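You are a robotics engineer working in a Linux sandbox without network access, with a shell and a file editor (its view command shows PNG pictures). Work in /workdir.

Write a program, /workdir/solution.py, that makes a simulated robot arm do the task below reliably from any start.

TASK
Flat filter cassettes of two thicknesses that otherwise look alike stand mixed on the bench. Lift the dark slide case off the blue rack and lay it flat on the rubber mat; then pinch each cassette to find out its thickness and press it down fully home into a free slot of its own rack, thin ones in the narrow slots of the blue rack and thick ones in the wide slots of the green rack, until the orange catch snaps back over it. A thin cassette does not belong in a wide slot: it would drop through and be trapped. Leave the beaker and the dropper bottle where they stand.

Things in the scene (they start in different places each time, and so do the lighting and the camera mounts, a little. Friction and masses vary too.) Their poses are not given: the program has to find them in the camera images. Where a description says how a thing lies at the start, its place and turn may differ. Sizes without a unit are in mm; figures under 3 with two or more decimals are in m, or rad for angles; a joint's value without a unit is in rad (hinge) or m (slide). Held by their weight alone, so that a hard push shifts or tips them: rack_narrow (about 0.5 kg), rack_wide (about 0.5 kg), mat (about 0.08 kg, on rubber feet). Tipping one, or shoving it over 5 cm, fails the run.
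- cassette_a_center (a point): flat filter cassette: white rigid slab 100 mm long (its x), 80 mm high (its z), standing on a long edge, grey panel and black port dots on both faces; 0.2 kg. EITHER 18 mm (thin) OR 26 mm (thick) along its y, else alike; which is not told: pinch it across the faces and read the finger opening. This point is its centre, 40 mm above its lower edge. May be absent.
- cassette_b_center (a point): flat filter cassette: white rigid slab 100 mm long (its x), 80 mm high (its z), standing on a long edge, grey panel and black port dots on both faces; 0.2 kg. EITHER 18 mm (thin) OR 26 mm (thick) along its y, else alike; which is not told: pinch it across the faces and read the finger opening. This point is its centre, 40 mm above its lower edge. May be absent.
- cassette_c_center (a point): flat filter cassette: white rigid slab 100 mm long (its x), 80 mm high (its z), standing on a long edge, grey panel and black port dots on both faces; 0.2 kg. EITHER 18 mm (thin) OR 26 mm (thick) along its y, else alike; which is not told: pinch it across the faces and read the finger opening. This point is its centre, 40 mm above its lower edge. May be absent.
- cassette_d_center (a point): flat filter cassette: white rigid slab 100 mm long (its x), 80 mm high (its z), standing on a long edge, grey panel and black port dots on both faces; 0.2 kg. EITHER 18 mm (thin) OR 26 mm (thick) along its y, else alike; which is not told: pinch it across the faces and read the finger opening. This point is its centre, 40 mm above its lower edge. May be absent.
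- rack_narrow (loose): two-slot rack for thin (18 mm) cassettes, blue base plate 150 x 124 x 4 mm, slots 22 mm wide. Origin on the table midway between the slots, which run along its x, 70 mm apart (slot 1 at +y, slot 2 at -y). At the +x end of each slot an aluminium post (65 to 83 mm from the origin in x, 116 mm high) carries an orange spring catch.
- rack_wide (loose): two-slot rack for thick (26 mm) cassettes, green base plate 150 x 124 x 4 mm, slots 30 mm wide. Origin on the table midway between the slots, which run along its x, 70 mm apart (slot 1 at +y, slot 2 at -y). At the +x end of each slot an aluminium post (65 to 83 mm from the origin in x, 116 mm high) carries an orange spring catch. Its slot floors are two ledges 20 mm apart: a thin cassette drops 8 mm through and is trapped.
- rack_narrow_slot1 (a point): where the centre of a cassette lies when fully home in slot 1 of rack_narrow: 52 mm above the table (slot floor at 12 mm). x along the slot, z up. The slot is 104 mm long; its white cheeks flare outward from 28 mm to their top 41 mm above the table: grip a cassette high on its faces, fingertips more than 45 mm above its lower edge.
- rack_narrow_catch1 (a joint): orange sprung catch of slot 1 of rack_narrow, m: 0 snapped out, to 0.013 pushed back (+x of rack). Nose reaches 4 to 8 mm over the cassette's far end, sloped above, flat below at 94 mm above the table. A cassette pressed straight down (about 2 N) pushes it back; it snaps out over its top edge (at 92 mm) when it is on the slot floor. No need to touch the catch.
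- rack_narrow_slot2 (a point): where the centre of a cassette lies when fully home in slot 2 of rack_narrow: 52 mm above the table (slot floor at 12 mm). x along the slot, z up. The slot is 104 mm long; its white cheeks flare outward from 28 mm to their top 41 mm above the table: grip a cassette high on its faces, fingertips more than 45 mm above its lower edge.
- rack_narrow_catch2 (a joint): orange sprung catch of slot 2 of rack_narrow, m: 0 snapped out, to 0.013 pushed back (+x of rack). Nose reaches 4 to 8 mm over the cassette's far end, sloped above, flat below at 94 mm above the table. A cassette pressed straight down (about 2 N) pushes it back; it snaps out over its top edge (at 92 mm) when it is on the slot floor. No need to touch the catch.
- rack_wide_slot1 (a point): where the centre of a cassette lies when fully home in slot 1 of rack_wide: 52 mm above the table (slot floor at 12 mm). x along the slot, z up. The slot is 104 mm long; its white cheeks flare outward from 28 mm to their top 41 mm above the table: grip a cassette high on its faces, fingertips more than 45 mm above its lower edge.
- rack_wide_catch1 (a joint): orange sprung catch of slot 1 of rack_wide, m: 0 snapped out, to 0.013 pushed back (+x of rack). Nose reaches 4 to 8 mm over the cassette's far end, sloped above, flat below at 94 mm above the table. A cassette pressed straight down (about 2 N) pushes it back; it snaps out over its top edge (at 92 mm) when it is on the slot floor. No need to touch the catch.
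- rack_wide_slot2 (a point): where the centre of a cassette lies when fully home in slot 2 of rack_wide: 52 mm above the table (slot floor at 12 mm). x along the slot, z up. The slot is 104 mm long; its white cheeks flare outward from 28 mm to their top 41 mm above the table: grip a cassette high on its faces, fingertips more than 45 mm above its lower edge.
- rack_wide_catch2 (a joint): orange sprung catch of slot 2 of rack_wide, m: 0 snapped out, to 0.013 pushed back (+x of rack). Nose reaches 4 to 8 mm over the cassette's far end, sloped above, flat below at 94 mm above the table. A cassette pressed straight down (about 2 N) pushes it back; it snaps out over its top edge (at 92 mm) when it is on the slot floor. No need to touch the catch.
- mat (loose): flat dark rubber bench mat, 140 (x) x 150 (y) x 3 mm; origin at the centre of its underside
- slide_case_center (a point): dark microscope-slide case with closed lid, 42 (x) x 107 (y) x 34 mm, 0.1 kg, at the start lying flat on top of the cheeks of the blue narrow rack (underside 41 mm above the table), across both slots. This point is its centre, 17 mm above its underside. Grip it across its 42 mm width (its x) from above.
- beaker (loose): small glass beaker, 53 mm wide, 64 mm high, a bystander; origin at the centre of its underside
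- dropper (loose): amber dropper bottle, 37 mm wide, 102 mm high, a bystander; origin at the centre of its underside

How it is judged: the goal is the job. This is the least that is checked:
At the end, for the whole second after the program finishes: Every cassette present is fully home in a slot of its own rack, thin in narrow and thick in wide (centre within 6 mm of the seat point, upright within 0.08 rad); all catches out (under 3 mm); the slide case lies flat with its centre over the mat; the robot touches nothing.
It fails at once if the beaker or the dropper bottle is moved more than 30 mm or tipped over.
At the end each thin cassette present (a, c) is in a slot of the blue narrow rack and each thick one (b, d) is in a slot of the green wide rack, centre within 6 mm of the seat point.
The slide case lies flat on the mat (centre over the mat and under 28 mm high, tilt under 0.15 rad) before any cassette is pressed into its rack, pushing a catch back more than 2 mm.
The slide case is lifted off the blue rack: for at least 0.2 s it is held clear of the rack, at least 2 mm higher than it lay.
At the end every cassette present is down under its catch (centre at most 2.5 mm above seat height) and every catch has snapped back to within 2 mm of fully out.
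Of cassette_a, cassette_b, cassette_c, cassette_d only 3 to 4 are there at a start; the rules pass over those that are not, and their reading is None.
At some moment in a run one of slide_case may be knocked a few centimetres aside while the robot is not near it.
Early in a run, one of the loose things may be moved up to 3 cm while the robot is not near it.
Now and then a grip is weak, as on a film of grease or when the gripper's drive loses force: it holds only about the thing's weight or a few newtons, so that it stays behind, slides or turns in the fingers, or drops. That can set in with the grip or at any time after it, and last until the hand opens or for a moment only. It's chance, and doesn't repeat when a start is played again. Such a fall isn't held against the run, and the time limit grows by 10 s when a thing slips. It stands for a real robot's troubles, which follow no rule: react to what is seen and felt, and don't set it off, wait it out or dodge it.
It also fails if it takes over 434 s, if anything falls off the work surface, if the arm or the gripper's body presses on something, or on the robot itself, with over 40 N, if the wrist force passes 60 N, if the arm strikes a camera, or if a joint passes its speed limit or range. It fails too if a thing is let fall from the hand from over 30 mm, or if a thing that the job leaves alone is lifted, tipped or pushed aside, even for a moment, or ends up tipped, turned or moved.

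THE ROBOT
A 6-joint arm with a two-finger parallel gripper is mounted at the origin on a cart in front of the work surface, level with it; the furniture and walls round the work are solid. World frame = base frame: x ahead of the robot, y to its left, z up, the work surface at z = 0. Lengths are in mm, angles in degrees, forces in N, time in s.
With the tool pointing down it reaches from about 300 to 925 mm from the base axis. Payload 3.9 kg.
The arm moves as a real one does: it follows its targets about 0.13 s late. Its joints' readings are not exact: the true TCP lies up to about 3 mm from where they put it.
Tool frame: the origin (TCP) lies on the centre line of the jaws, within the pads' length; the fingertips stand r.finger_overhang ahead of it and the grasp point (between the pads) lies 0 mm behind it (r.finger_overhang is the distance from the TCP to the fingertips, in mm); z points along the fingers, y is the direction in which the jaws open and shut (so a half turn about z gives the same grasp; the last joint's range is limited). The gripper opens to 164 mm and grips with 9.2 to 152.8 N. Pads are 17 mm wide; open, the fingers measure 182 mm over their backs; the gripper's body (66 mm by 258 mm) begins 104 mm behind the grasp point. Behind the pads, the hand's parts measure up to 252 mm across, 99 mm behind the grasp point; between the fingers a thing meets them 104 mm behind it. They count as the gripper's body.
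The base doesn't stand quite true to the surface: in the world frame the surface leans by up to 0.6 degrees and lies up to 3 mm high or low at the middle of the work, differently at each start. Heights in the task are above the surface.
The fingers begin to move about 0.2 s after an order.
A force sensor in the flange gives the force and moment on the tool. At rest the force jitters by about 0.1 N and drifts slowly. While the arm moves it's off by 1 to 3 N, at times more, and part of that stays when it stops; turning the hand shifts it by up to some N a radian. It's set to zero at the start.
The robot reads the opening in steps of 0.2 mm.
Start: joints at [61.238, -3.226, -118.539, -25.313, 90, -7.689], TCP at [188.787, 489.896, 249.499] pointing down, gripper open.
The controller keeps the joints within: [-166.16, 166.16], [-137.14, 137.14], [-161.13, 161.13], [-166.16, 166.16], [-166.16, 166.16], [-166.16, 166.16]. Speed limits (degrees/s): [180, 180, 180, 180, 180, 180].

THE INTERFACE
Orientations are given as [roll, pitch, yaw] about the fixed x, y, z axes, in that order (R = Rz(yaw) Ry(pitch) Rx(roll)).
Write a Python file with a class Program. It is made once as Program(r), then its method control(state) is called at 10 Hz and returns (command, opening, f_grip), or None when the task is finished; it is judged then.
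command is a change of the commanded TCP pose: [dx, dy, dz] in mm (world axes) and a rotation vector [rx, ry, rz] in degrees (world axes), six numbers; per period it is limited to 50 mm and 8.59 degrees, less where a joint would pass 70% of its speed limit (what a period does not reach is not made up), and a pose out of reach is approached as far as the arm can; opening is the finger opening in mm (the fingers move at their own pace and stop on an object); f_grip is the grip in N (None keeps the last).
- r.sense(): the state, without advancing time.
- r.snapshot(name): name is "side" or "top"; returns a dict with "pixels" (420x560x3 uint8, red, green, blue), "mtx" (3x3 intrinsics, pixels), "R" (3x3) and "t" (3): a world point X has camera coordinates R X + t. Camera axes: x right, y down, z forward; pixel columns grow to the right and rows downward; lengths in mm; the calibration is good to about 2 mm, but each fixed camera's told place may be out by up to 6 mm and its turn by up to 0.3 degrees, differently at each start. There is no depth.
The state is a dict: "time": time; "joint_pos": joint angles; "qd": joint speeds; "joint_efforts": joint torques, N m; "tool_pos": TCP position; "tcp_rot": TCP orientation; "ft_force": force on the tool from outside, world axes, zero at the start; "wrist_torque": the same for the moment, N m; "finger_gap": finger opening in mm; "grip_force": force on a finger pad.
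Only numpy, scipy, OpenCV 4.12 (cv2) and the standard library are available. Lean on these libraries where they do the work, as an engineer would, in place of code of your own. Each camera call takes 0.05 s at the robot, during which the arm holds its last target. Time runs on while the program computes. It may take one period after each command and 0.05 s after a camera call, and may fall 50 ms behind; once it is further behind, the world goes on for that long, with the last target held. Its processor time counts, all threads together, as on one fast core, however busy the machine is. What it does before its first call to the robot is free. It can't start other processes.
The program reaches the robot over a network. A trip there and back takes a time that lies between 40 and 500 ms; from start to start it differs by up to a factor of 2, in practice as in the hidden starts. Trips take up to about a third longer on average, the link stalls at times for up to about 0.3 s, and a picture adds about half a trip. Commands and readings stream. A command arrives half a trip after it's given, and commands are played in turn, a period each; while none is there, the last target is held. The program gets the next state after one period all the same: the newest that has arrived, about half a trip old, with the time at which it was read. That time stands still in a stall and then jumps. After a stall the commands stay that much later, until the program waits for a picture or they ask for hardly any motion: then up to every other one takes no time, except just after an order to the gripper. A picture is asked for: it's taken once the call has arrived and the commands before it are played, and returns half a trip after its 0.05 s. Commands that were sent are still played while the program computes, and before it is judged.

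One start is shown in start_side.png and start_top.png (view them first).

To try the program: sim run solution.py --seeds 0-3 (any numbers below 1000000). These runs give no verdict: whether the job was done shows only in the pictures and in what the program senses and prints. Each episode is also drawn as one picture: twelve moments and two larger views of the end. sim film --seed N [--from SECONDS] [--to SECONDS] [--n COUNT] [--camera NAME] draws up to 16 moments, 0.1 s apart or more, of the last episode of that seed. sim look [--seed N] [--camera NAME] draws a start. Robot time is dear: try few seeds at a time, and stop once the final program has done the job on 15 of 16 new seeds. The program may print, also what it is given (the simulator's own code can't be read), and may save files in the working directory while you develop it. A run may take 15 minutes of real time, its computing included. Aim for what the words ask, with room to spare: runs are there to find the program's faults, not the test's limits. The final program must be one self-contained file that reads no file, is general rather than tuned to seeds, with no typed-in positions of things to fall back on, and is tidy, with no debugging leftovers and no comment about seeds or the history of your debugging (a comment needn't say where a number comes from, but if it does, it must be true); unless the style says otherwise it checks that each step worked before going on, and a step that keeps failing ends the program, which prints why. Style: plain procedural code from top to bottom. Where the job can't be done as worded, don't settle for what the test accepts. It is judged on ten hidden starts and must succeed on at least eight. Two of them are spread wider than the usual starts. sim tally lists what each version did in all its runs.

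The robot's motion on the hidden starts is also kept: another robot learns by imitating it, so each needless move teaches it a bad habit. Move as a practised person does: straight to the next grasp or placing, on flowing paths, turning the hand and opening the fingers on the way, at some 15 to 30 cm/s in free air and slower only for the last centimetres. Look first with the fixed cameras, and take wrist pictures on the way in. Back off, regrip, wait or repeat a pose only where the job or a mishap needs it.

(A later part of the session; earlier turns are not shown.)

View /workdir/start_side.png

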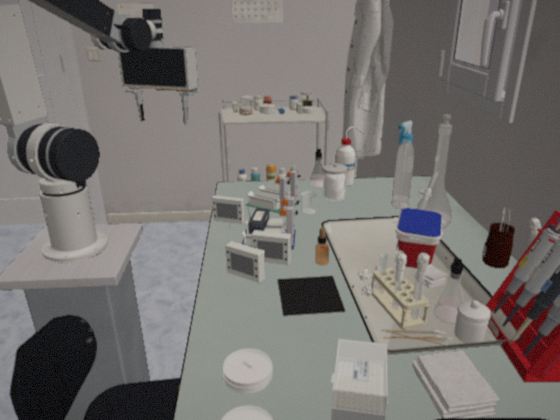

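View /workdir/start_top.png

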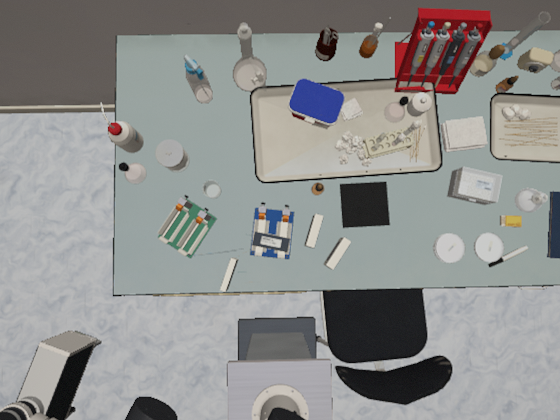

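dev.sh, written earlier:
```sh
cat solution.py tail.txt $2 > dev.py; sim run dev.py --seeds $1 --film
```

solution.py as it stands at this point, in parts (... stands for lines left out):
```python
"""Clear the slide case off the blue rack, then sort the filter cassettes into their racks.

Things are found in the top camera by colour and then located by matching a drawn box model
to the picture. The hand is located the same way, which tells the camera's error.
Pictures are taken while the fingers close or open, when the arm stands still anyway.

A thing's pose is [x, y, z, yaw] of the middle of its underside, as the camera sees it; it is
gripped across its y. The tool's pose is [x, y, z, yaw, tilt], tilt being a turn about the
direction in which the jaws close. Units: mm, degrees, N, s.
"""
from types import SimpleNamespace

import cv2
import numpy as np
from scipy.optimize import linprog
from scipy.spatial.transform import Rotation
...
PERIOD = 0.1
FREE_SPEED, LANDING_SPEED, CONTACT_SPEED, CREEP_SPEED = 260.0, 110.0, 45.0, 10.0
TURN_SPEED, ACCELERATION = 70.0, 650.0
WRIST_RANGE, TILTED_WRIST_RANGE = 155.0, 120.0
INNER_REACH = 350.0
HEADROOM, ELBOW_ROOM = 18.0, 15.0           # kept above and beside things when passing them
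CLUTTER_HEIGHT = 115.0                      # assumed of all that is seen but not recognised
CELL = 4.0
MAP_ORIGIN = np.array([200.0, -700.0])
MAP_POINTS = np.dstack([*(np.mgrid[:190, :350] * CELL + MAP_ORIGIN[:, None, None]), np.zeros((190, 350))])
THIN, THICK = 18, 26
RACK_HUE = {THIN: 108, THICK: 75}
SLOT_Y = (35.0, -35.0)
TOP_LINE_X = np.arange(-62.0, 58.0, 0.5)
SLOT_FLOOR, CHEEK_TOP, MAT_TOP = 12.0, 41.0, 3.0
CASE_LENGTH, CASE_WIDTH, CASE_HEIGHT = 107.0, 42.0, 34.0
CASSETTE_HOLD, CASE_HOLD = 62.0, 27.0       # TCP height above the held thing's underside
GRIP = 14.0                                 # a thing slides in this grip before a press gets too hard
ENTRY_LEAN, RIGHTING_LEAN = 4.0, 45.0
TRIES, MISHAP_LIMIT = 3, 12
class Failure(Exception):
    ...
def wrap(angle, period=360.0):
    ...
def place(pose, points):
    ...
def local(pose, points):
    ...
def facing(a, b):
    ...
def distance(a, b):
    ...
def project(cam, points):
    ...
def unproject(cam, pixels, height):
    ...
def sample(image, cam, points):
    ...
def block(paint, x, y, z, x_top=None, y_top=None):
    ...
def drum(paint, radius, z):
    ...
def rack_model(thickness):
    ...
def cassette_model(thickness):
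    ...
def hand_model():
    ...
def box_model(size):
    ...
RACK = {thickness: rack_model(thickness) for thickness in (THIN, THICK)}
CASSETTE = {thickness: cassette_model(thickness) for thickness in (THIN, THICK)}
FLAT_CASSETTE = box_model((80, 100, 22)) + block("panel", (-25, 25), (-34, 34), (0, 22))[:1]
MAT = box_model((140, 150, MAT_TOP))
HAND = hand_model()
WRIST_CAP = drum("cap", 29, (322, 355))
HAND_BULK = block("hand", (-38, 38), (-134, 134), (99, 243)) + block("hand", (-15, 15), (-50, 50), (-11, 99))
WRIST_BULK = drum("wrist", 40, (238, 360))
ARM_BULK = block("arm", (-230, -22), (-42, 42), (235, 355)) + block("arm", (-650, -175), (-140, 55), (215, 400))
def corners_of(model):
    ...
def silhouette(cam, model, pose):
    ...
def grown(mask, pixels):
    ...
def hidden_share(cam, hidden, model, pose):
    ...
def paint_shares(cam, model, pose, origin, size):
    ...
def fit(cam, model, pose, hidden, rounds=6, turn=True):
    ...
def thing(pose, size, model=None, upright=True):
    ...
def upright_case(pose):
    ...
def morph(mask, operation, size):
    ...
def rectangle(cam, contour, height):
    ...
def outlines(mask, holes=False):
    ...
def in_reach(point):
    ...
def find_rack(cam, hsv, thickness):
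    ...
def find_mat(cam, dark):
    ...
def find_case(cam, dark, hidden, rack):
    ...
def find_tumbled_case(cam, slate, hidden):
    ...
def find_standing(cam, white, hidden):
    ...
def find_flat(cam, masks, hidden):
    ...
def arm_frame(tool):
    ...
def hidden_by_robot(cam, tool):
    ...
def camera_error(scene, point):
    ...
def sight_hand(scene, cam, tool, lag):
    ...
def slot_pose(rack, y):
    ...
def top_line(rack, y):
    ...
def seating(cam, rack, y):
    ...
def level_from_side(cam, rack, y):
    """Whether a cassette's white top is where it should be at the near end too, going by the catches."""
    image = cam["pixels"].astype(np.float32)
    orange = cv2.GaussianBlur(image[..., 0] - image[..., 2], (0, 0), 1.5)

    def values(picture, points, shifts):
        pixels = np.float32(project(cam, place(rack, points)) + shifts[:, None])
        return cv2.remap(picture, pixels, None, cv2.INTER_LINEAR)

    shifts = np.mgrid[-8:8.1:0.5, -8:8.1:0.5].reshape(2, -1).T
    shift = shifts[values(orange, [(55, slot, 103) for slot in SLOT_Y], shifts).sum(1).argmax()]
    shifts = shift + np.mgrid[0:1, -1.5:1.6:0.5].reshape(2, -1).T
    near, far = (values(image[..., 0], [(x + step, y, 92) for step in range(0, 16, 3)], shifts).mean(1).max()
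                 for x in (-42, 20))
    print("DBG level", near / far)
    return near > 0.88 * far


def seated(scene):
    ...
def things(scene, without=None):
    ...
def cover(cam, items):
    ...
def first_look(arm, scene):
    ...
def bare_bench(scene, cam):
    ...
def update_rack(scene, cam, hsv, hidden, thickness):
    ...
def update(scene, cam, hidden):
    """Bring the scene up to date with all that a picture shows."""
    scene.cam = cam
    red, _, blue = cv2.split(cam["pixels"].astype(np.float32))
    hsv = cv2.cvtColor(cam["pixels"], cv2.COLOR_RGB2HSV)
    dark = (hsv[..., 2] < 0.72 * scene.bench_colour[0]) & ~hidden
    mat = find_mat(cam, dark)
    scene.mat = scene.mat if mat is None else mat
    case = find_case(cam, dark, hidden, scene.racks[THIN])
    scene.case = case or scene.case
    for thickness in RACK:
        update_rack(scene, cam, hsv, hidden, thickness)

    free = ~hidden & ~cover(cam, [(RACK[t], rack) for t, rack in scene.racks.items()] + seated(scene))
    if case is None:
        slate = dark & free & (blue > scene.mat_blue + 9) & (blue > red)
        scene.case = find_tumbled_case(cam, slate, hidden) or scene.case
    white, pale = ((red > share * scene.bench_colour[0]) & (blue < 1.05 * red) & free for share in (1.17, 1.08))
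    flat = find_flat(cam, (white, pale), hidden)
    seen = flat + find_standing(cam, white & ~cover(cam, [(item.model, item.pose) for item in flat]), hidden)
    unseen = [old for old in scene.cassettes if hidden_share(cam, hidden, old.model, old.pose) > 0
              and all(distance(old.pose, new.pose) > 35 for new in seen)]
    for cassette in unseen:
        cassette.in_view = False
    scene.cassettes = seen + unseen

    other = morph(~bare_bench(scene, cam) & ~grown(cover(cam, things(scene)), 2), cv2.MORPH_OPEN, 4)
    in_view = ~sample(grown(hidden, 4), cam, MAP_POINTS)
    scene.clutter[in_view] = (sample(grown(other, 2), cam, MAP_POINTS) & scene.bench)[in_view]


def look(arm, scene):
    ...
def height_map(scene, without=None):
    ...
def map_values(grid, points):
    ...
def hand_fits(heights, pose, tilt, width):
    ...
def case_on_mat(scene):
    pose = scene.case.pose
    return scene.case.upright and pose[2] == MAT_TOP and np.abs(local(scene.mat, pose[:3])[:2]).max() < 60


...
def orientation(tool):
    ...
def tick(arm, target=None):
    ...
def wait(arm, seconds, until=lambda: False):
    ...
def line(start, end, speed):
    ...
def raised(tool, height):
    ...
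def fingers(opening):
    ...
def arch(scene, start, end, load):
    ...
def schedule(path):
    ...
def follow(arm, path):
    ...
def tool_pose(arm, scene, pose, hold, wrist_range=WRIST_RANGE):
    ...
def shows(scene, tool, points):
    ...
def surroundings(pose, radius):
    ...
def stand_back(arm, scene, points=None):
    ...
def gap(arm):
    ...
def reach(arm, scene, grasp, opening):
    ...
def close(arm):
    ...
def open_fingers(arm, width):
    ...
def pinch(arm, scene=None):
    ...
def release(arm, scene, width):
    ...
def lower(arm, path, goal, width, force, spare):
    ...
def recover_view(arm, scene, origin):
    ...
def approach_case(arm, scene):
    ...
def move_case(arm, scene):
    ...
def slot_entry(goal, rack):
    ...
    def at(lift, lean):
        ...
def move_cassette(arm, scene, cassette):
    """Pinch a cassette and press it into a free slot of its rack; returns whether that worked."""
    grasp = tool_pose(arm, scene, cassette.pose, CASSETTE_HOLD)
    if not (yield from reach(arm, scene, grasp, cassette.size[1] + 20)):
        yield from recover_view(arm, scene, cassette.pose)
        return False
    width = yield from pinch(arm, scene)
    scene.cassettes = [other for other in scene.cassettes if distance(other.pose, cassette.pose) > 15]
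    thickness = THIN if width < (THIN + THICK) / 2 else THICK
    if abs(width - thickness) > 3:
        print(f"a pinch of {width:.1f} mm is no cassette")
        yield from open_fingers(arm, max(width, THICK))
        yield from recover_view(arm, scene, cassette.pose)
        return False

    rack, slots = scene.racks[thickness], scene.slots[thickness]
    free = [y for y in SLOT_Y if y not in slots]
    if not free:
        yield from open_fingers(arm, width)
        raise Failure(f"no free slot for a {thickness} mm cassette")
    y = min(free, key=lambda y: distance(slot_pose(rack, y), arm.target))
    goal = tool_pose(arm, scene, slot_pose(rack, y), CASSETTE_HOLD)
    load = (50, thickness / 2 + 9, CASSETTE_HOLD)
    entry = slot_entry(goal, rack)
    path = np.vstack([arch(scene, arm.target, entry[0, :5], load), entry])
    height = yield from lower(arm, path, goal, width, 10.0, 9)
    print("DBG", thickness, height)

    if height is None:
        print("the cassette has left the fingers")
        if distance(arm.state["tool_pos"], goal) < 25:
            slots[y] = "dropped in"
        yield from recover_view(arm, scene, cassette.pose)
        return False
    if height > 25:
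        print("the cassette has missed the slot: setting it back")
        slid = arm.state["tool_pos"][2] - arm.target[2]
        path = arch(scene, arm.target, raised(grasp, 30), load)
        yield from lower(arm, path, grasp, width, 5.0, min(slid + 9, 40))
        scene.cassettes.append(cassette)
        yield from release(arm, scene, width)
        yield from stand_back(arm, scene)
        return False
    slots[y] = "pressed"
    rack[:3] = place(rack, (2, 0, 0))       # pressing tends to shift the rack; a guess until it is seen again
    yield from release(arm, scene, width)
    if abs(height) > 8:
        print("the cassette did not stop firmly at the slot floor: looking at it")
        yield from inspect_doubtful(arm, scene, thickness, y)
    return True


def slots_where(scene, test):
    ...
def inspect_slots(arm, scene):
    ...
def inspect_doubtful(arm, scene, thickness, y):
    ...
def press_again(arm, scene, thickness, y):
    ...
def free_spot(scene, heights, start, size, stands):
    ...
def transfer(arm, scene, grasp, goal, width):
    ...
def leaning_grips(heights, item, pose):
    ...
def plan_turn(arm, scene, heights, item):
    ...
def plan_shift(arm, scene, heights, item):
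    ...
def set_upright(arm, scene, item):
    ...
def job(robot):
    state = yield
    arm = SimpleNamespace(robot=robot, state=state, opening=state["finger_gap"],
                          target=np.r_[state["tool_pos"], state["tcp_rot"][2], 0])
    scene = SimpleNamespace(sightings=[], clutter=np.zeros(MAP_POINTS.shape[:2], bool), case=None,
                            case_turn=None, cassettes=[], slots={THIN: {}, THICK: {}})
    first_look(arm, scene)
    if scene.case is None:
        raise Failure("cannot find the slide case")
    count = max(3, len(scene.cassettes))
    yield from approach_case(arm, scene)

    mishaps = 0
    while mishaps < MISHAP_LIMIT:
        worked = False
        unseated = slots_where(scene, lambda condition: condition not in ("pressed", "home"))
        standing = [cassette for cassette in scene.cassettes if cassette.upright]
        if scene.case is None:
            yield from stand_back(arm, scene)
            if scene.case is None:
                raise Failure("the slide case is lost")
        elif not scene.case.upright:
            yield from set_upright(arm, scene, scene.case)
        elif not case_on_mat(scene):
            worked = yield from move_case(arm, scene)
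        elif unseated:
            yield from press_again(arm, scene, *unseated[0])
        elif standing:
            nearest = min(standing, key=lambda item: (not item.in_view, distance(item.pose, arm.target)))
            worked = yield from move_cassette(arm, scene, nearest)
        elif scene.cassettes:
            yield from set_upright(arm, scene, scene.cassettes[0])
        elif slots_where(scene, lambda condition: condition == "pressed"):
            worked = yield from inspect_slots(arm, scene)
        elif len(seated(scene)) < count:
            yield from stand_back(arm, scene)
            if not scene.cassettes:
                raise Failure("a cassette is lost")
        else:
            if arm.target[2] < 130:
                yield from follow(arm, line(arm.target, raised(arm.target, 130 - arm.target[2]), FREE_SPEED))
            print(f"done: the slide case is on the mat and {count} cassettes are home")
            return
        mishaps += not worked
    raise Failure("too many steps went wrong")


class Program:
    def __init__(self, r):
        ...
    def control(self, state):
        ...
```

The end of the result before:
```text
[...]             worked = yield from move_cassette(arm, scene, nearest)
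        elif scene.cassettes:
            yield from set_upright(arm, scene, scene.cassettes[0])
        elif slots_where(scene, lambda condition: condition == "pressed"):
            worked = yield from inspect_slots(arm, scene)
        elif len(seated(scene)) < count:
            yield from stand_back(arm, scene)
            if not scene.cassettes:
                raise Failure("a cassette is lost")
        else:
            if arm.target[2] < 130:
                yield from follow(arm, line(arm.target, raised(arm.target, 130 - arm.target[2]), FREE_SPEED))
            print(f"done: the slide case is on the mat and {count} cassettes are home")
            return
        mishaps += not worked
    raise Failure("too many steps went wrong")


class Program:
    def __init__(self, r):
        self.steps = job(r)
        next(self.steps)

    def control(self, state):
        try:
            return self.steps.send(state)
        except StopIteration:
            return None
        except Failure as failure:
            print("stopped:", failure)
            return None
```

```bash
cd /workdir && cp solution.py v3.py && python3 - <<'E'
s=open('solution.py').read()
s=s.replace('    print("DBG level", near / far)\n','').replace('    print("DBG", thickness, height)\n','')
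s=s.replace('''and {count} cassettes are home''','''and {len(seated(scene))} cassettes are home''')
s=s.replace('''Pictures are taken while the fingers close or open, when the arm stands still anyway.
''','''Pictures are mostly taken while the fingers close or open, when the arm stands still anyway.
Every seating is checked from above, and from the side too if the press felt wrong.
''')
open('solution.py','w').write(s)
import ast,re
t=ast.parse(s)
names=[n.name for n in t.body if isinstance(n,(ast.FunctionDef,ast.ClassDef))]
for n in t.body:
    if isinstance(n,ast.Assign):
        names+=[x.id for tg in n.targets for x in ast.walk(tg) if isinstance(x,ast.Name)]
for n in names:
    if len(re.findall(r'\b'+n+r'\b',s))<2: print('unused',n)
for f in ast.walk(t):
    if isinstance(f,ast.FunctionDef):
        used={x.id for x in ast.walk(f) if isinstance(x,ast.Name) and isinstance(x.ctx,ast.Load)}
        for a in f.args.args:
            if a.arg not in used: print('arg',f.name,a.arg)
        for x in ast.walk(f):
            if isinstance(x,ast.Name) and isinstance(x.ctx,ast.Store) and x.id not in used and x.id!='_': print('var',f.name,x.id)
for i,l in enumerate(s.split('\n')):
    if len(l)>120: print('long',i+1,len(l))
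E
grep -n DBG solution.py; cat dev.sh ends.py; cat x5.txt; sim tally | tail -30
```

```text
unused Program
cat solution.py tail.txt $2 > dev.py; sim run dev.py --seeds $1 --film
import sys,cv2,numpy as np
ims=[]
for f in sys.argv[1:]:
    a=cv2.imread(f);im=np.hstack([a[675+140:675+330,110:480],a[675+150:675+340,780:1000]]);cv2.putText(im,f[5:-4],(3,185),0,.45,(0,255,255));ims.append(im)
ims+=[ims[0]*0]*(len(ims)%2)
cv2.imwrite('m0.png',cv2.resize(np.vstack([np.hstack(ims[i:i+2]) for i in range(0,len(ims),2)]),None,fx=1.6,fy=1.6,interpolation=cv2.INTER_CUBIC))
_mc=move_case; _N=[0]
def move_case(arm,scene):
    ok=yield from _mc(arm,scene)
    if ok and not _N[0]:
        _N[0]=1
        yield from follow(arm,line(arm.target,raised(arm.target,100),200))
        for i in range(3):
            if not scene.case.upright: break
            scene.case=thing(scene.case.pose+[0,0,0,90],(42.,107.,34.),upright=False)
            yield from set_upright(arm,scene,scene.case); scene.case_turn=None
        print('tumbled',scene.case.size)
        return False
    if ok: raise Failure('test over')
    return ok
versions 1-4: 24 runs
version 5, dev.py: 1 runs, on seeds 2; peak wrist force 18 N, highest fall 0 mm, largest shift of a thing to be left alone 0 mm
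version 6, dev.py: 3 runs, on seeds 3-5; peak wrist force 6 N, highest fall 700 mm, largest shift of a thing to be left alone 149 mm
version 7, dev.py: 6 runs, on seeds 6-11; peak wrist force 28 N, highest fall 0 mm, largest shift of a thing to be left alone 0 mm
version 8, dev.py: 1 runs, on seeds 6; peak wrist force 0 N, highest fall 0 mm, largest shift of a thing to be left alone 0 mm
version 9, dev.py: 2 runs, on seeds 12-13; peak wrist force 0 N, highest fall 0 mm, largest shift of a thing to be left alone 0 mm
version 10, dev.py: 1 runs, on seeds 6; peak wrist force 26 N, highest fall 0 mm, largest shift of a thing to be left alone 0 mm
version 11, dev.py: 2 runs, on seeds 12-13; peak wrist force 51 N, highest fall 646 mm, largest shift of a thing to be left alone 1 mm
version 12, dev.py: 3 runs, on seeds 6,14-15; peak wrist force 37 N, highest fall 0 mm, largest shift of a thing to be left alone 0 mm
version 13, dev.py: 1 runs, on seeds 16; peak wrist force 38 N, highest fall 5 mm, largest shift of a thing to be left alone 0 mm
version 14, dev.py: 2 runs, on seeds 17-18; peak wrist force 33 N, highest fall 0 mm, largest shift of a thing to be left alone 0 mm
version 15, dev.py: 1 runs, on seeds 16; peak wrist force 36 N, highest fall 1 mm, largest shift of a thing to be left alone 0 mm
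version 16, dev.py: 2 runs, on seeds 17-18; peak wrist force 34 N, highest fall 0 mm, largest shift of a thing to be left alone 0 mm
The program as it stands hasn't run.
```

```bash
cd /workdir && sim run solution.py --seeds 20-23 --film
```

```text
seed 20: ran (40.21 s, 0.7 s of it while the program computed)
  peaks (forces smoothed over 0.04 s; joint_speed as a share of its limit): {'wrist_N': 28.68, 'joint_speed': 0.45}
  printed:
    done: the slide case is on the mat and 3 cassettes are home
seed 21: ran (59.14 s, 1.18 s of it while the program computed)
  peaks (forces smoothed over 0.04 s; joint_speed as a share of its limit): {'wrist_N': 29.66, 'joint_speed': 0.48}
  printed:
    the grip is weak: gripping again
    the cassette has left the fingers
    done: the slide case is on the mat and 4 cassettes are home
seed 22: ran (60.03 s, 1.15 s of it while the program computed)
  peaks (forces smoothed over 0.04 s; joint_speed as a share of its limit): {'wrist_N': 33.3, 'joint_speed': 0.42}
  printed:
    the grip is weak: gripping again
    the slide case is not in the fingers
    the cassette has left the fingers
    done: the slide case is on the mat and 4 cassettes are home
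seed 23: ran (46.78 s, 0.78 s of it while the program computed)
  peaks (forces smoothed over 0.04 s; joint_speed as a share of its limit): {'wrist_N': 32.1, 'joint_speed': 0.34}
  printed:
    done: the slide case is on the mat and 3 cassettes are home
seed 20 drawn, picture: /workdir/pics/film_53_20.png
seed 21 drawn, picture: /workdir/pics/film_53_21.png
seed 22 drawn, picture: /workdir/pics/film_53_22.png
seed 23 drawn, picture: /workdir/pics/film_53_23.png
4 run
```

```bash
cd /workdir && python3 ends.py pics/film_53_*; sim tally | tail -2
```

View /workdir/m0.png

View /workdir/pics/film_53_22.png

```text
version 16, dev.py: 2 runs, on seeds 17-18; peak wrist force 34 N, highest fall 0 mm, largest shift of a thing to be left alone 0 mm
version 17, solution.py as it stands: 4 runs, on seeds 20-23; peak wrist force 33 N, highest fall 0 mm, largest shift of a thing to be left alone 0 mm
```

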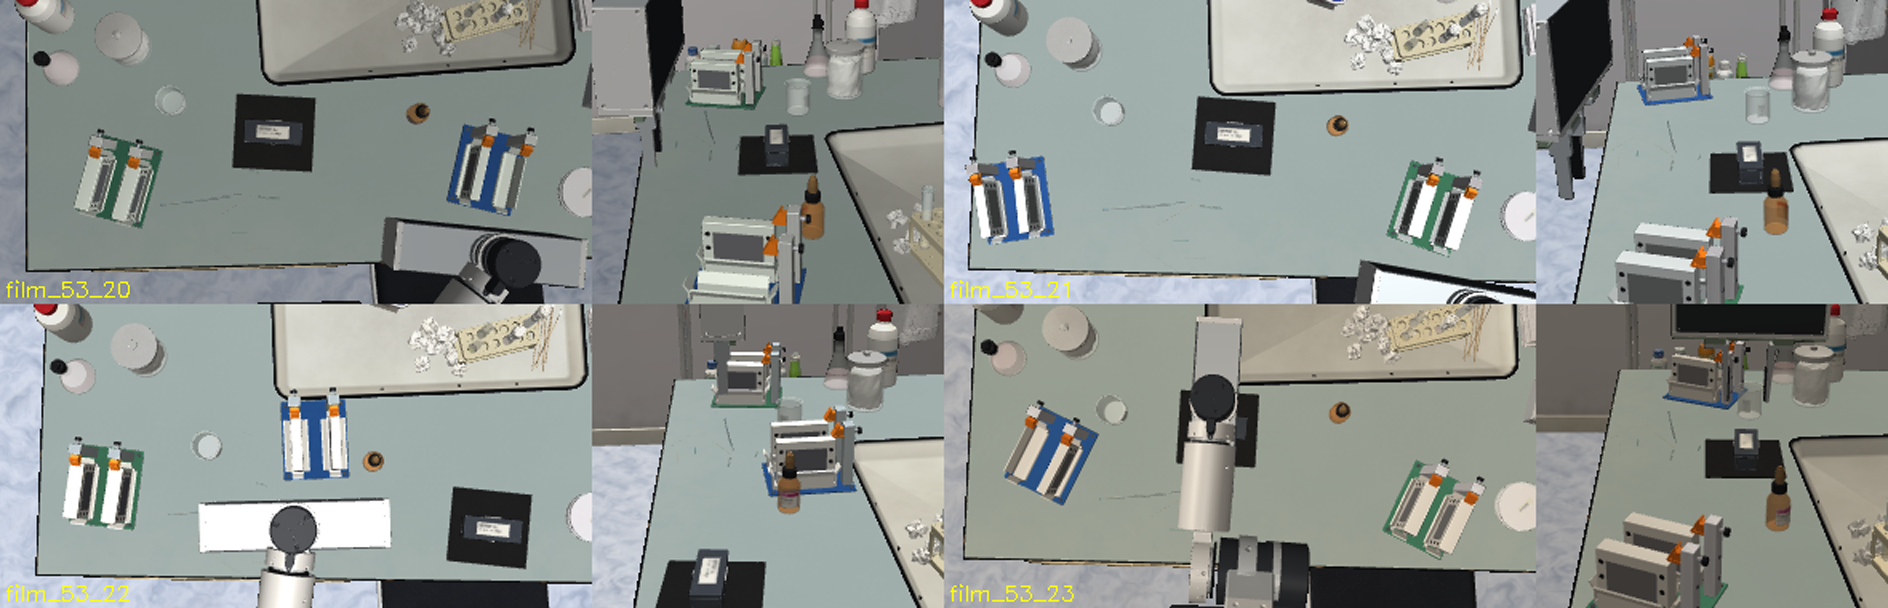

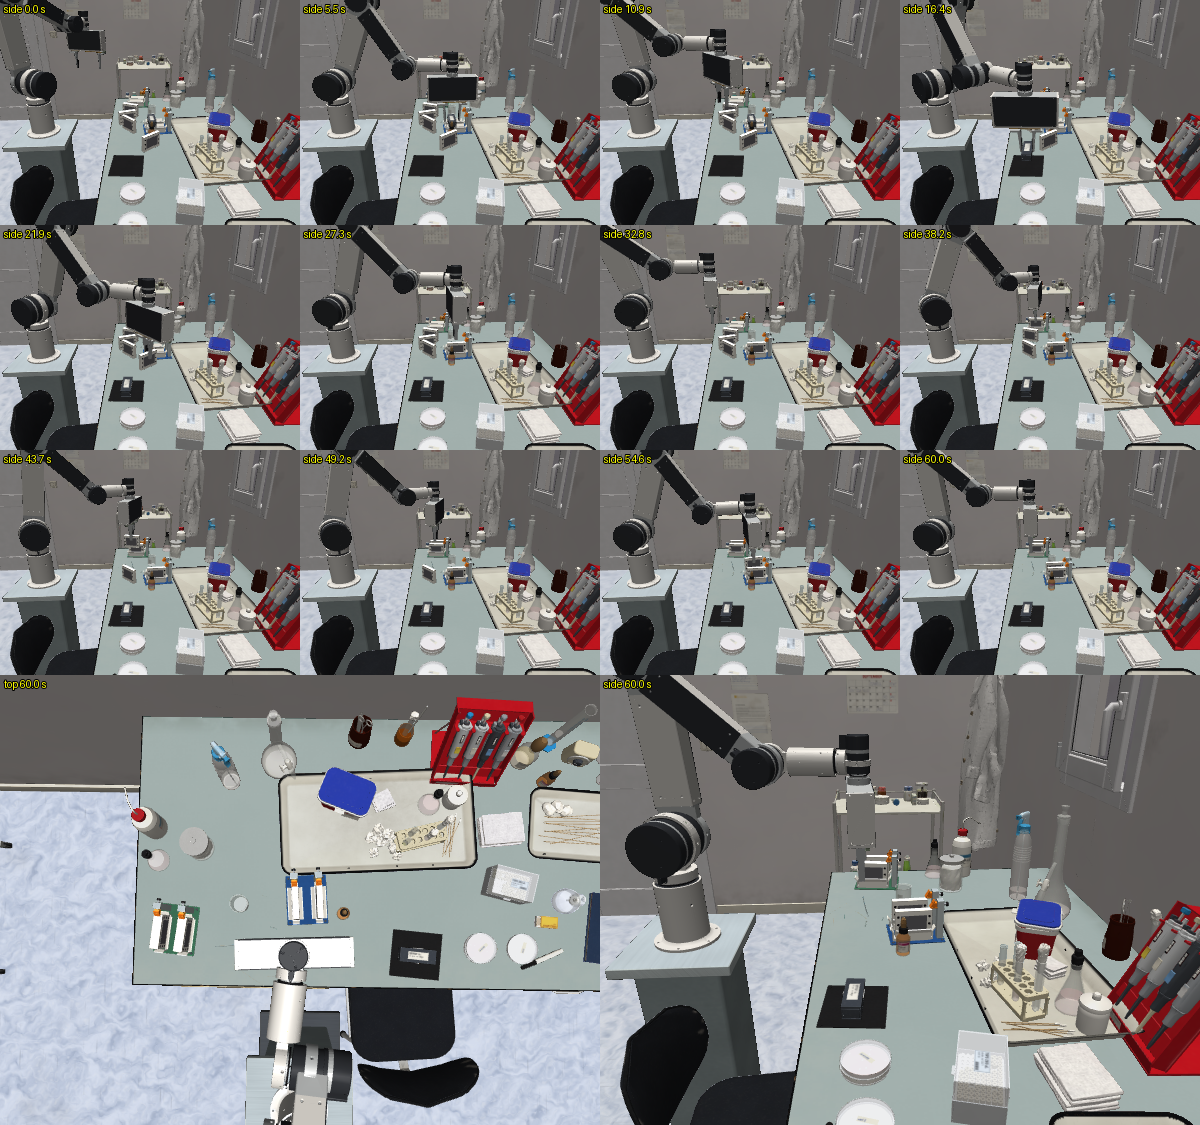

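View /workdir/pics/film_53_23.png

```bash
cd /workdir && sim run solution.py --seeds 24-27 --film
```

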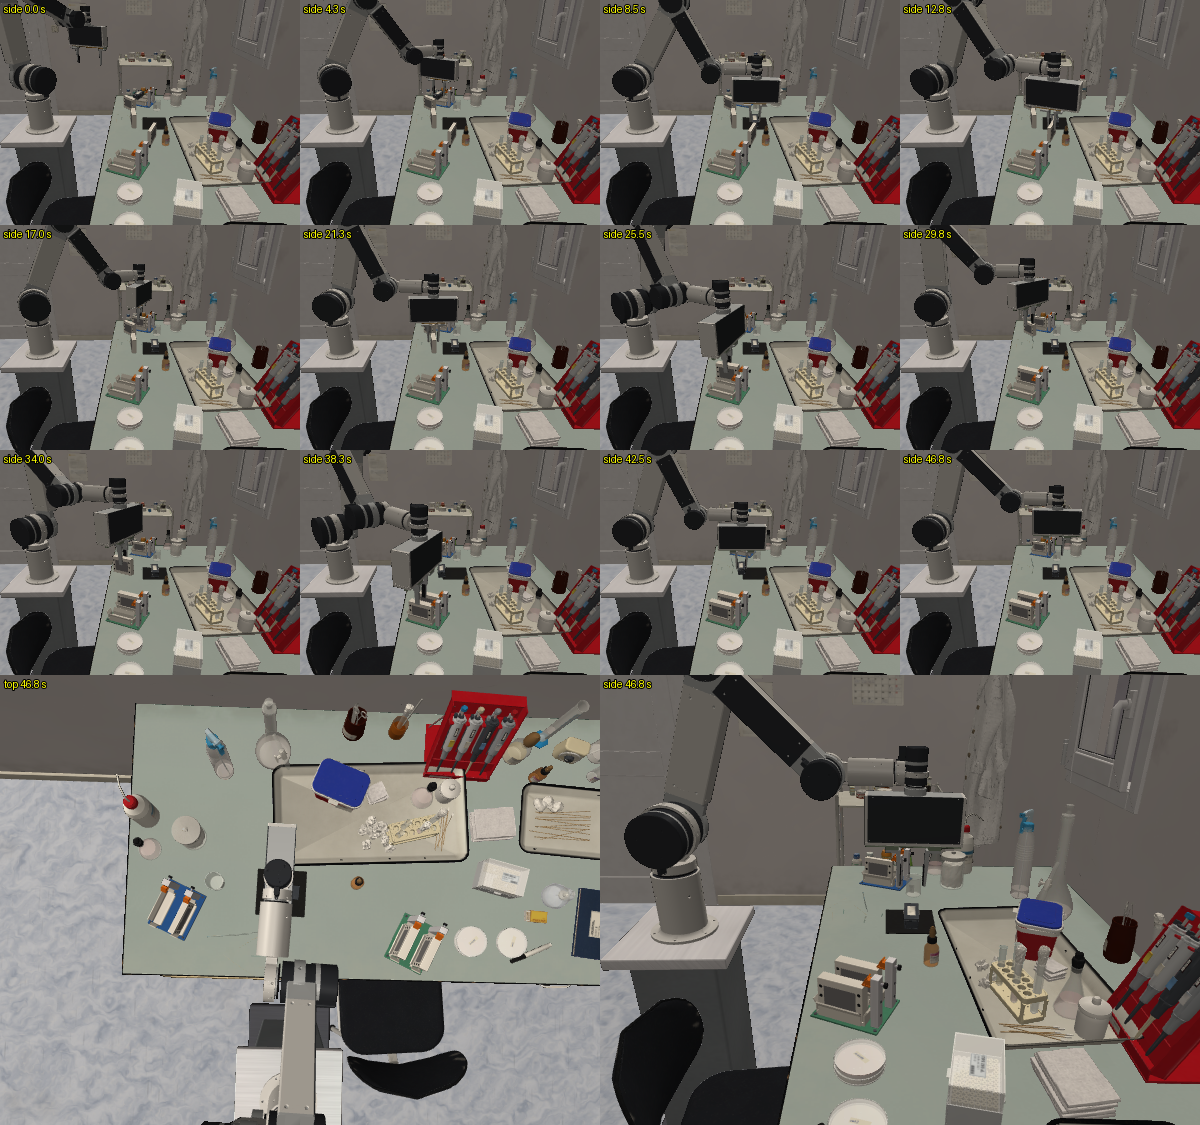

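```text
seed 24: ran (56.74 s, 0.92 s of it while the program computed)
  peaks (forces smoothed over 0.04 s; joint_speed as a share of its limit): {'wrist_N': 30.83, 'joint_speed': 0.35}
  printed:
    done: the slide case is on the mat and 4 cassettes are home
seed 25: ran (52.96 s, 0.88 s of it while the program computed)
  peaks (forces smoothed over 0.04 s; joint_speed as a share of its limit): {'wrist_N': 29.17, 'joint_speed': 0.38}
  printed:
    the cassette has left the fingers
    done: the slide case is on the mat and 4 cassettes are home
seed 26: ran (53.64 s, 1.0 s of it while the program computed)
  peaks (forces smoothed over 0.04 s; joint_speed as a share of its limit): {'wrist_N': 35.71, 'joint_speed': 0.35}
  printed:
    done: the slide case is on the mat and 4 cassettes are home
seed 27: ran (51.78 s, 0.86 s of it while the program computed)
  peaks (forces smoothed over 0.04 s; joint_speed as a share of its limit): {'wrist_N': 30.56, 'joint_speed': 0.39}
  printed:
    the grip is weak: gripping again
    done: the slide case is on the mat and 4 cassettes are home
seed 24 drawn, picture: /workdir/pics/film_57_24.png
seed 25 drawn, picture: /workdir/pics/film_57_25.png
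seed 26 drawn, picture: /workdir/pics/film_57_26.png
seed 27 drawn, picture: /workdir/pics/film_57_27.png
4 run
```

```bash
cd /workdir && python3 ends.py pics/film_57_*; sim tally | tail -1
```

View /workdir/m0.png

```text
version 17, solution.py as it stands: 8 runs, on seeds 20-27; peak wrist force 36 N, highest fall 0 mm, largest shift of a thing to be left alone 0 mm
```

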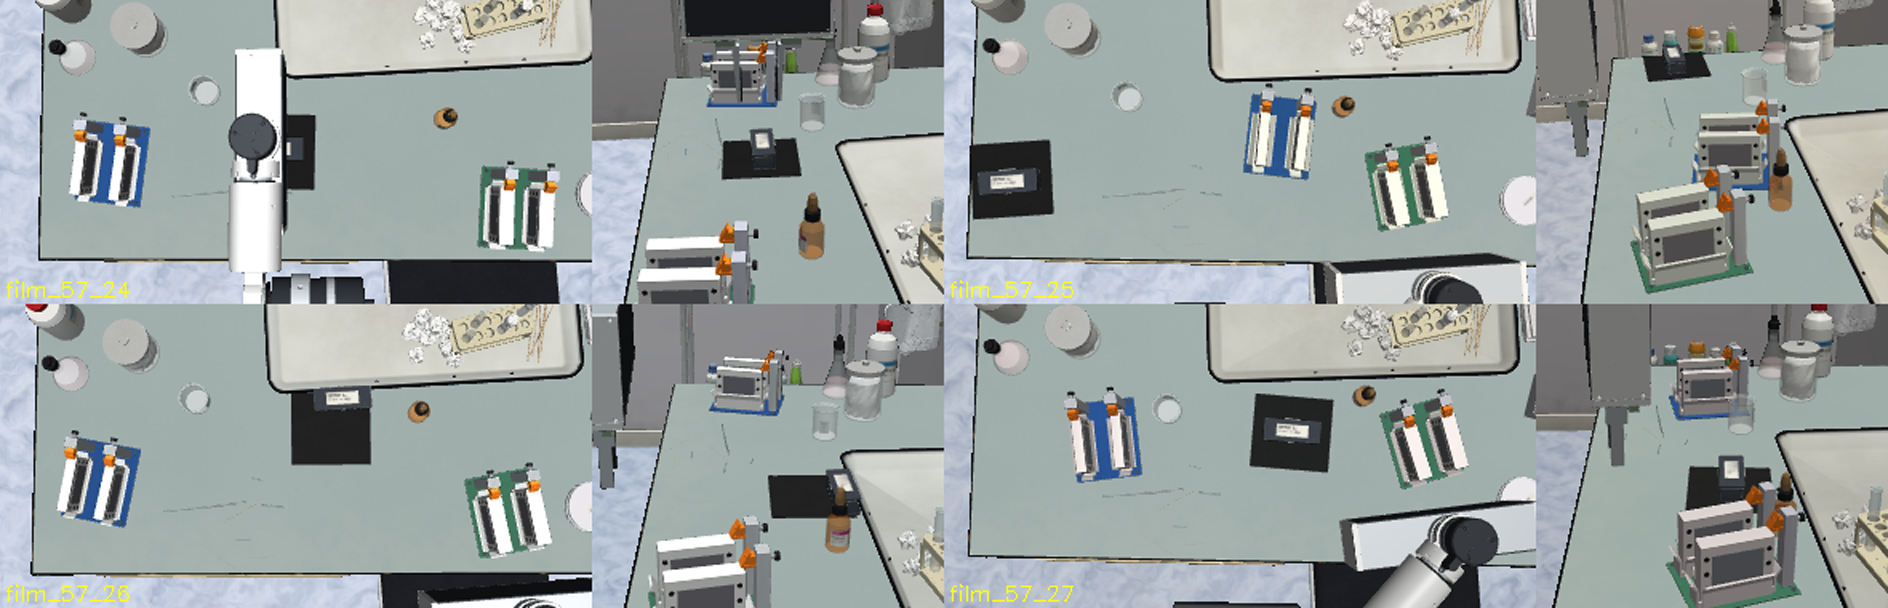

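```bash
cd /workdir && sim run solution.py --seeds 28-31 --film && python3 ends.py $(ls -t pics/film_*_{28,29,30,31}.png | sort); sim tally | tail -1
```

View /workdir/m0.png

```text
seed 28: ran (54.63 s, 0.85 s of it while the program computed)
  peaks (forces smoothed over 0.04 s; joint_speed as a share of its limit): {'wrist_N': 29.75, 'joint_speed': 0.46}
  printed:
    the grip is weak: gripping again
    done: the slide case is on the mat and 4 cassettes are home
seed 29: ran (39.37 s, 0.75 s of it while the program computed)
  peaks (forces smoothed over 0.04 s; joint_speed as a share of its limit): {'wrist_N': 29.52, 'joint_speed': 0.44}
  printed:
    the grip is weak: gripping again
    done: the slide case is on the mat and 3 cassettes are home
seed 30: ran (44.93 s, 0.69 s of it while the program computed)
  peaks (forces smoothed over 0.04 s; joint_speed as a share of its limit): {'wrist_N': 33.73, 'joint_speed': 0.42}
  printed:
    done: the slide case is on the mat and 3 cassettes are home
seed 31: ran (50.2 s, 0.82 s of it while the program computed)
  peaks (forces smoothed over 0.04 s; joint_speed as a share of its limit): {'wrist_N': 31.46, 'joint_speed': 0.4}
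  printed:
    done: the slide case is on the mat and 4 cassettes are home
seed 28 drawn, picture: /workdir/pics/film_61_28.png
seed 29 drawn, picture: /workdir/pics/film_61_29.png
seed 30 drawn, picture: /workdir/pics/film_61_30.png
seed 31 drawn, picture: /workdir/pics/film_61_31.png
4 run
version 17, solution.py as it stands: 12 runs, on seeds 20-31; peak wrist force 36 N, highest fall 0 mm, largest shift of a thing to be left alone 0 mm
```

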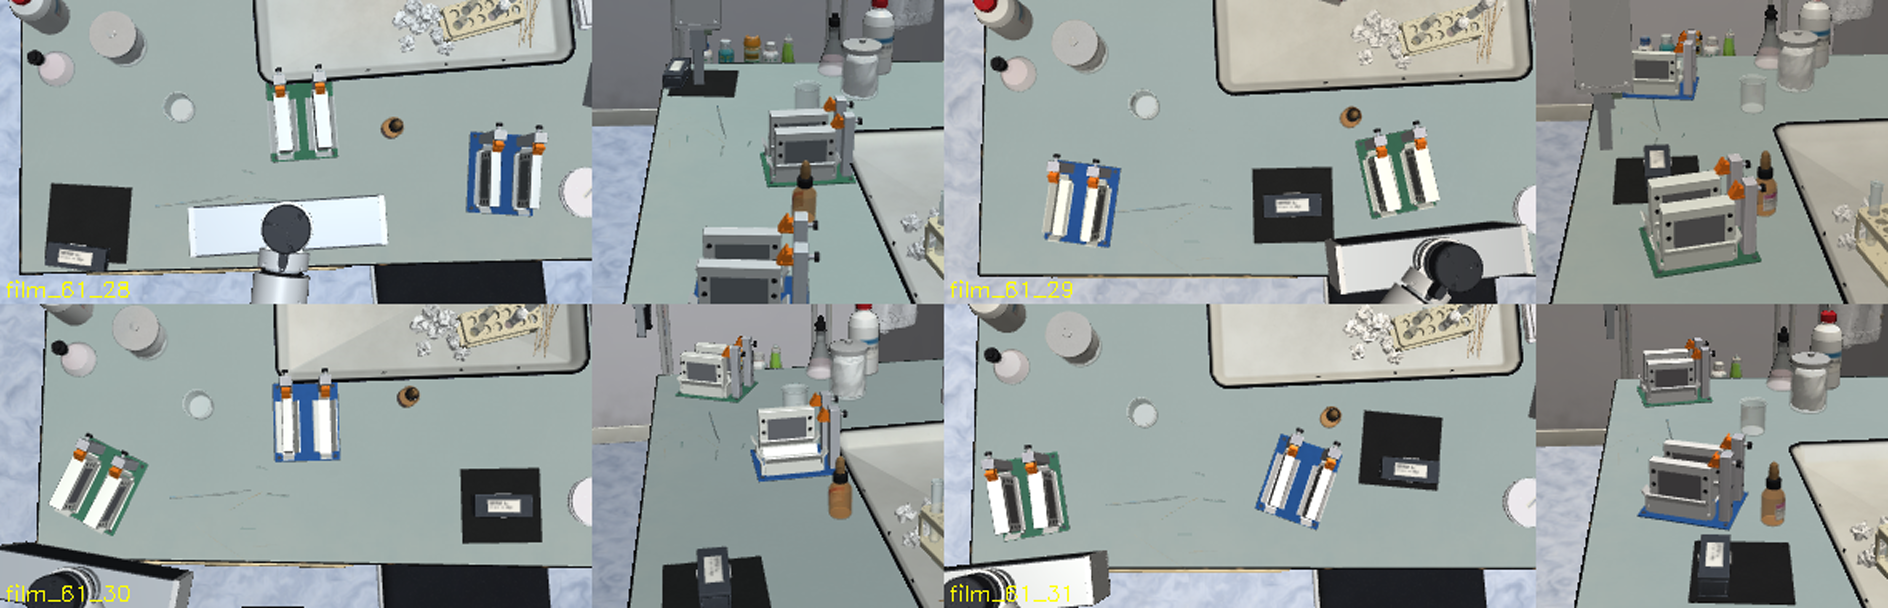

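```bash
cd /workdir && python3 - <<'E'
import cv2,numpy as np
a=cv2.imread('pics/film_61_28.png');b=cv2.imread('pics/film_57_26.png')
f=lambda im:cv2.resize(im,None,fx=8,fy=8,interpolation=cv2.INTER_CUBIC)
cv2.imwrite('m1.png',np.hstack([f(a[675+245:675+320,128:203]),f(b[675+180:675+255,280:355])]))
E
```

View /workdir/m1.png

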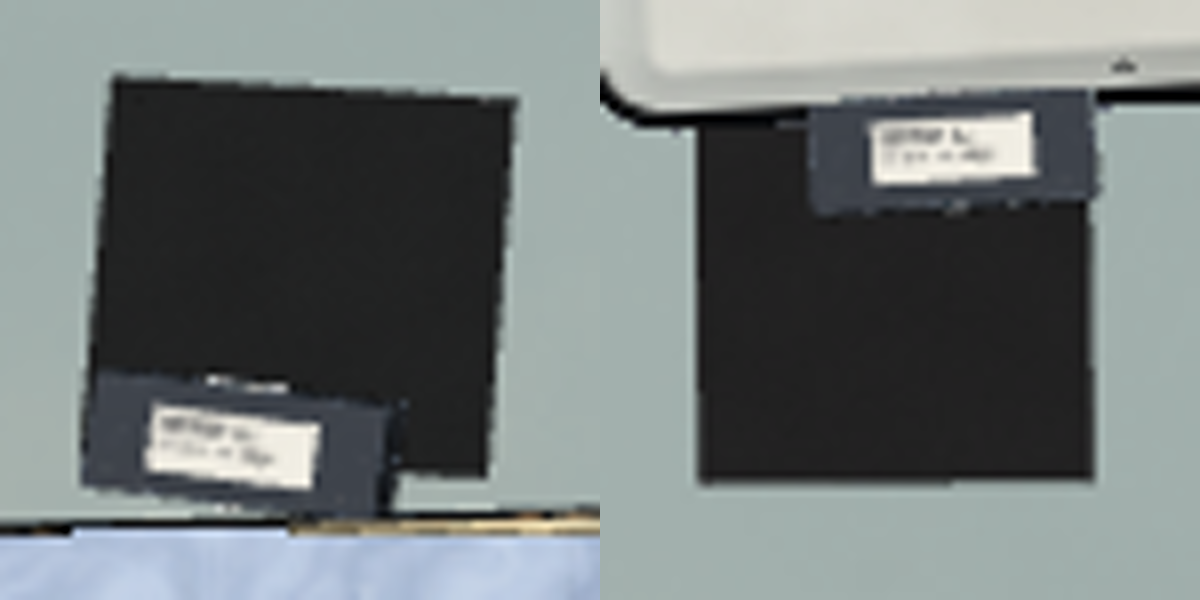

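```bash
cd /workdir && cp solution.py v4.py && python3 - <<'E'
s=open('solution.py').read()
old='''    mat = find_mat(cam, dark)
    scene.mat = scene.mat if mat is None else mat
    case = find_case(cam, dark, hidden, scene.racks[THIN])
    scene.case = case or scene.case
'''
new='''    case = find_case(cam, dark, hidden, scene.racks[THIN])
    scene.case = case or scene.case
    mat = find_mat(cam, dark & ~grown(silhouette(cam, case.model, case.pose), 1) if case else dark)
    scene.mat = scene.mat if mat is None else mat
'''
assert old in s
s=s.replace(old,new)
old='''    pose = scene.case.pose
    return scene.case.upright and pose[2] == MAT_TOP and np.abs(local(scene.mat, pose[:3])[:2]).max() < 60
'''
new='''    """Whether the case lies flat with its centre well inside the mat."""
    pose = scene.case.pose
    return scene.case.upright and pose[2] == MAT_TOP and np.abs(local(scene.mat, pose[:3])[:2]).max() < 53
'''
assert old in s
s=s.replace(old,new)
open('solution.py','w').write(s)
E
cat tail.txt; cat off.py; ls -t data | head -30
```

```text

import pickle as _pk, time as _tm
_P=Program; _look=look; _fl=first_look; _LOG={'ticks':[],'looks':[]}
def look(arm,scene,*a):
    _look(arm,scene,*a)
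    import copy
    _LOG['looks'].append(dict(cam=scene.cam,st=arm.state,target=arm.target.copy(),scene=copy.deepcopy({k:v for k,v in vars(scene).items() if k!='cam'})))
def first_look(arm,scene):
    _fl(arm,scene);_LOG['first']=scene.cam
_tick=tick
def tick(arm,target=None):
    yield from _tick(arm,target)
    _LOG['ticks'].append((arm.target.copy(),arm.opening,GRIP,arm.state))
_print=print
def print(*a):
    _print('[%.1f]'%(_LOG['ticks'][-1][3]['time'] if _LOG['ticks'] else 0),*a)
np.set_printoptions(precision=1,suppress=True)
class Program(_P):
    def control(self,st):
        out=_P.control(self,st)
        if out is None:
            n='data/run_%d.pkl'%(_tm.time_ns()//1000%10**11);_pk.dump(_LOG,open('/workdir/'+n,'wb'));print(n)
        return out
_job=job
def job(robot):
    yield from _job(robot)
    s=SimpleNamespace(**_LOG['looks'][-1]['scene']);c=robot.snapshot('side');_LOG['side']=c
    _print('final level',[level_from_side(c,s.racks[t]-np.r_[camera_error(s,s.racks[t]),0,0],y) for t in s.slots for y in s.slots[t]])
import os
os.environ['OMP_NUM_THREADS']='1';os.environ['OPENBLAS_NUM_THREADS']='1'
import pickle,glob,time,numpy as np,cv2
from solution import *
np.set_printoptions(precision=1,suppress=True,linewidth=220)
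def new(): return SimpleNamespace(sightings=[], clutter=np.zeros(MAP_POINTS.shape[:2], bool), case=None,case_turn=None, cassettes=[], slots={THIN: {}, THICK: {}})
def fake(cam,st): return SimpleNamespace(robot=SimpleNamespace(snapshot=lambda n:cam,sense=lambda:st),target=np.r_[st['tool_pos'],st['tcp_rot'][2],0])
if __name__=='__main__':
  for f in sorted(glob.glob('data/cap*')):
    d=pickle.load(open(f,'rb'));s=new();t=time.time();first_look(fake(d['top'][0],d['st']),s)
    print(round(time.time()-t,2),*s.racks.values(),s.case.pose,[c.size[1] for c in s.cassettes])
  for f in sorted(glob.glob('data/run_15[58]*')):
    L=pickle.load(open(f,'rb'))['looks'];s=new();first_look(fake(L[0]['cam'],L[0]['st']),s);print(f)
    for l in L[1:]:
        for t,v in l['scene'].get('slots',{}).items():
            for y in v: s.slots[t][y]='pressed'
        look(fake(l['cam'],l['st']),s)
        print(' ',*s.racks.values(),s.case.size,[c.size[1] for c in s.cassettes],[c for v in s.slots.values() for c in v.values()])
run_17486369108.pkl
run_17347098152.pkl
run_17241722980.pkl
run_17054395970.pkl
run_17052902733.pkl
run_17005802880.pkl
run_16836699873.pkl
run_16829965867.pkl
run_16823427362.pkl
run_16658437450.pkl
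run_16642269443.pkl
run_16540649114.pkl
run_15893454572.pkl
run_15873579851.pkl
run_15823538480.pkl
run_15820207435.pkl
run_15819085788.pkl
run_15818453297.pkl
run_15537254382.pkl
run_15520398314.pkl
run_15520264688.pkl
run_15248566266.pkl
run_15027757827.pkl
run_14997936930.pkl
run_14963576206.pkl
t1.pkl
cap_1799214239106479813.pkl
cap_1799214238219119191.pkl
cap_1799214235013219365.pkl
cap_1799214234748953951.pkl
```

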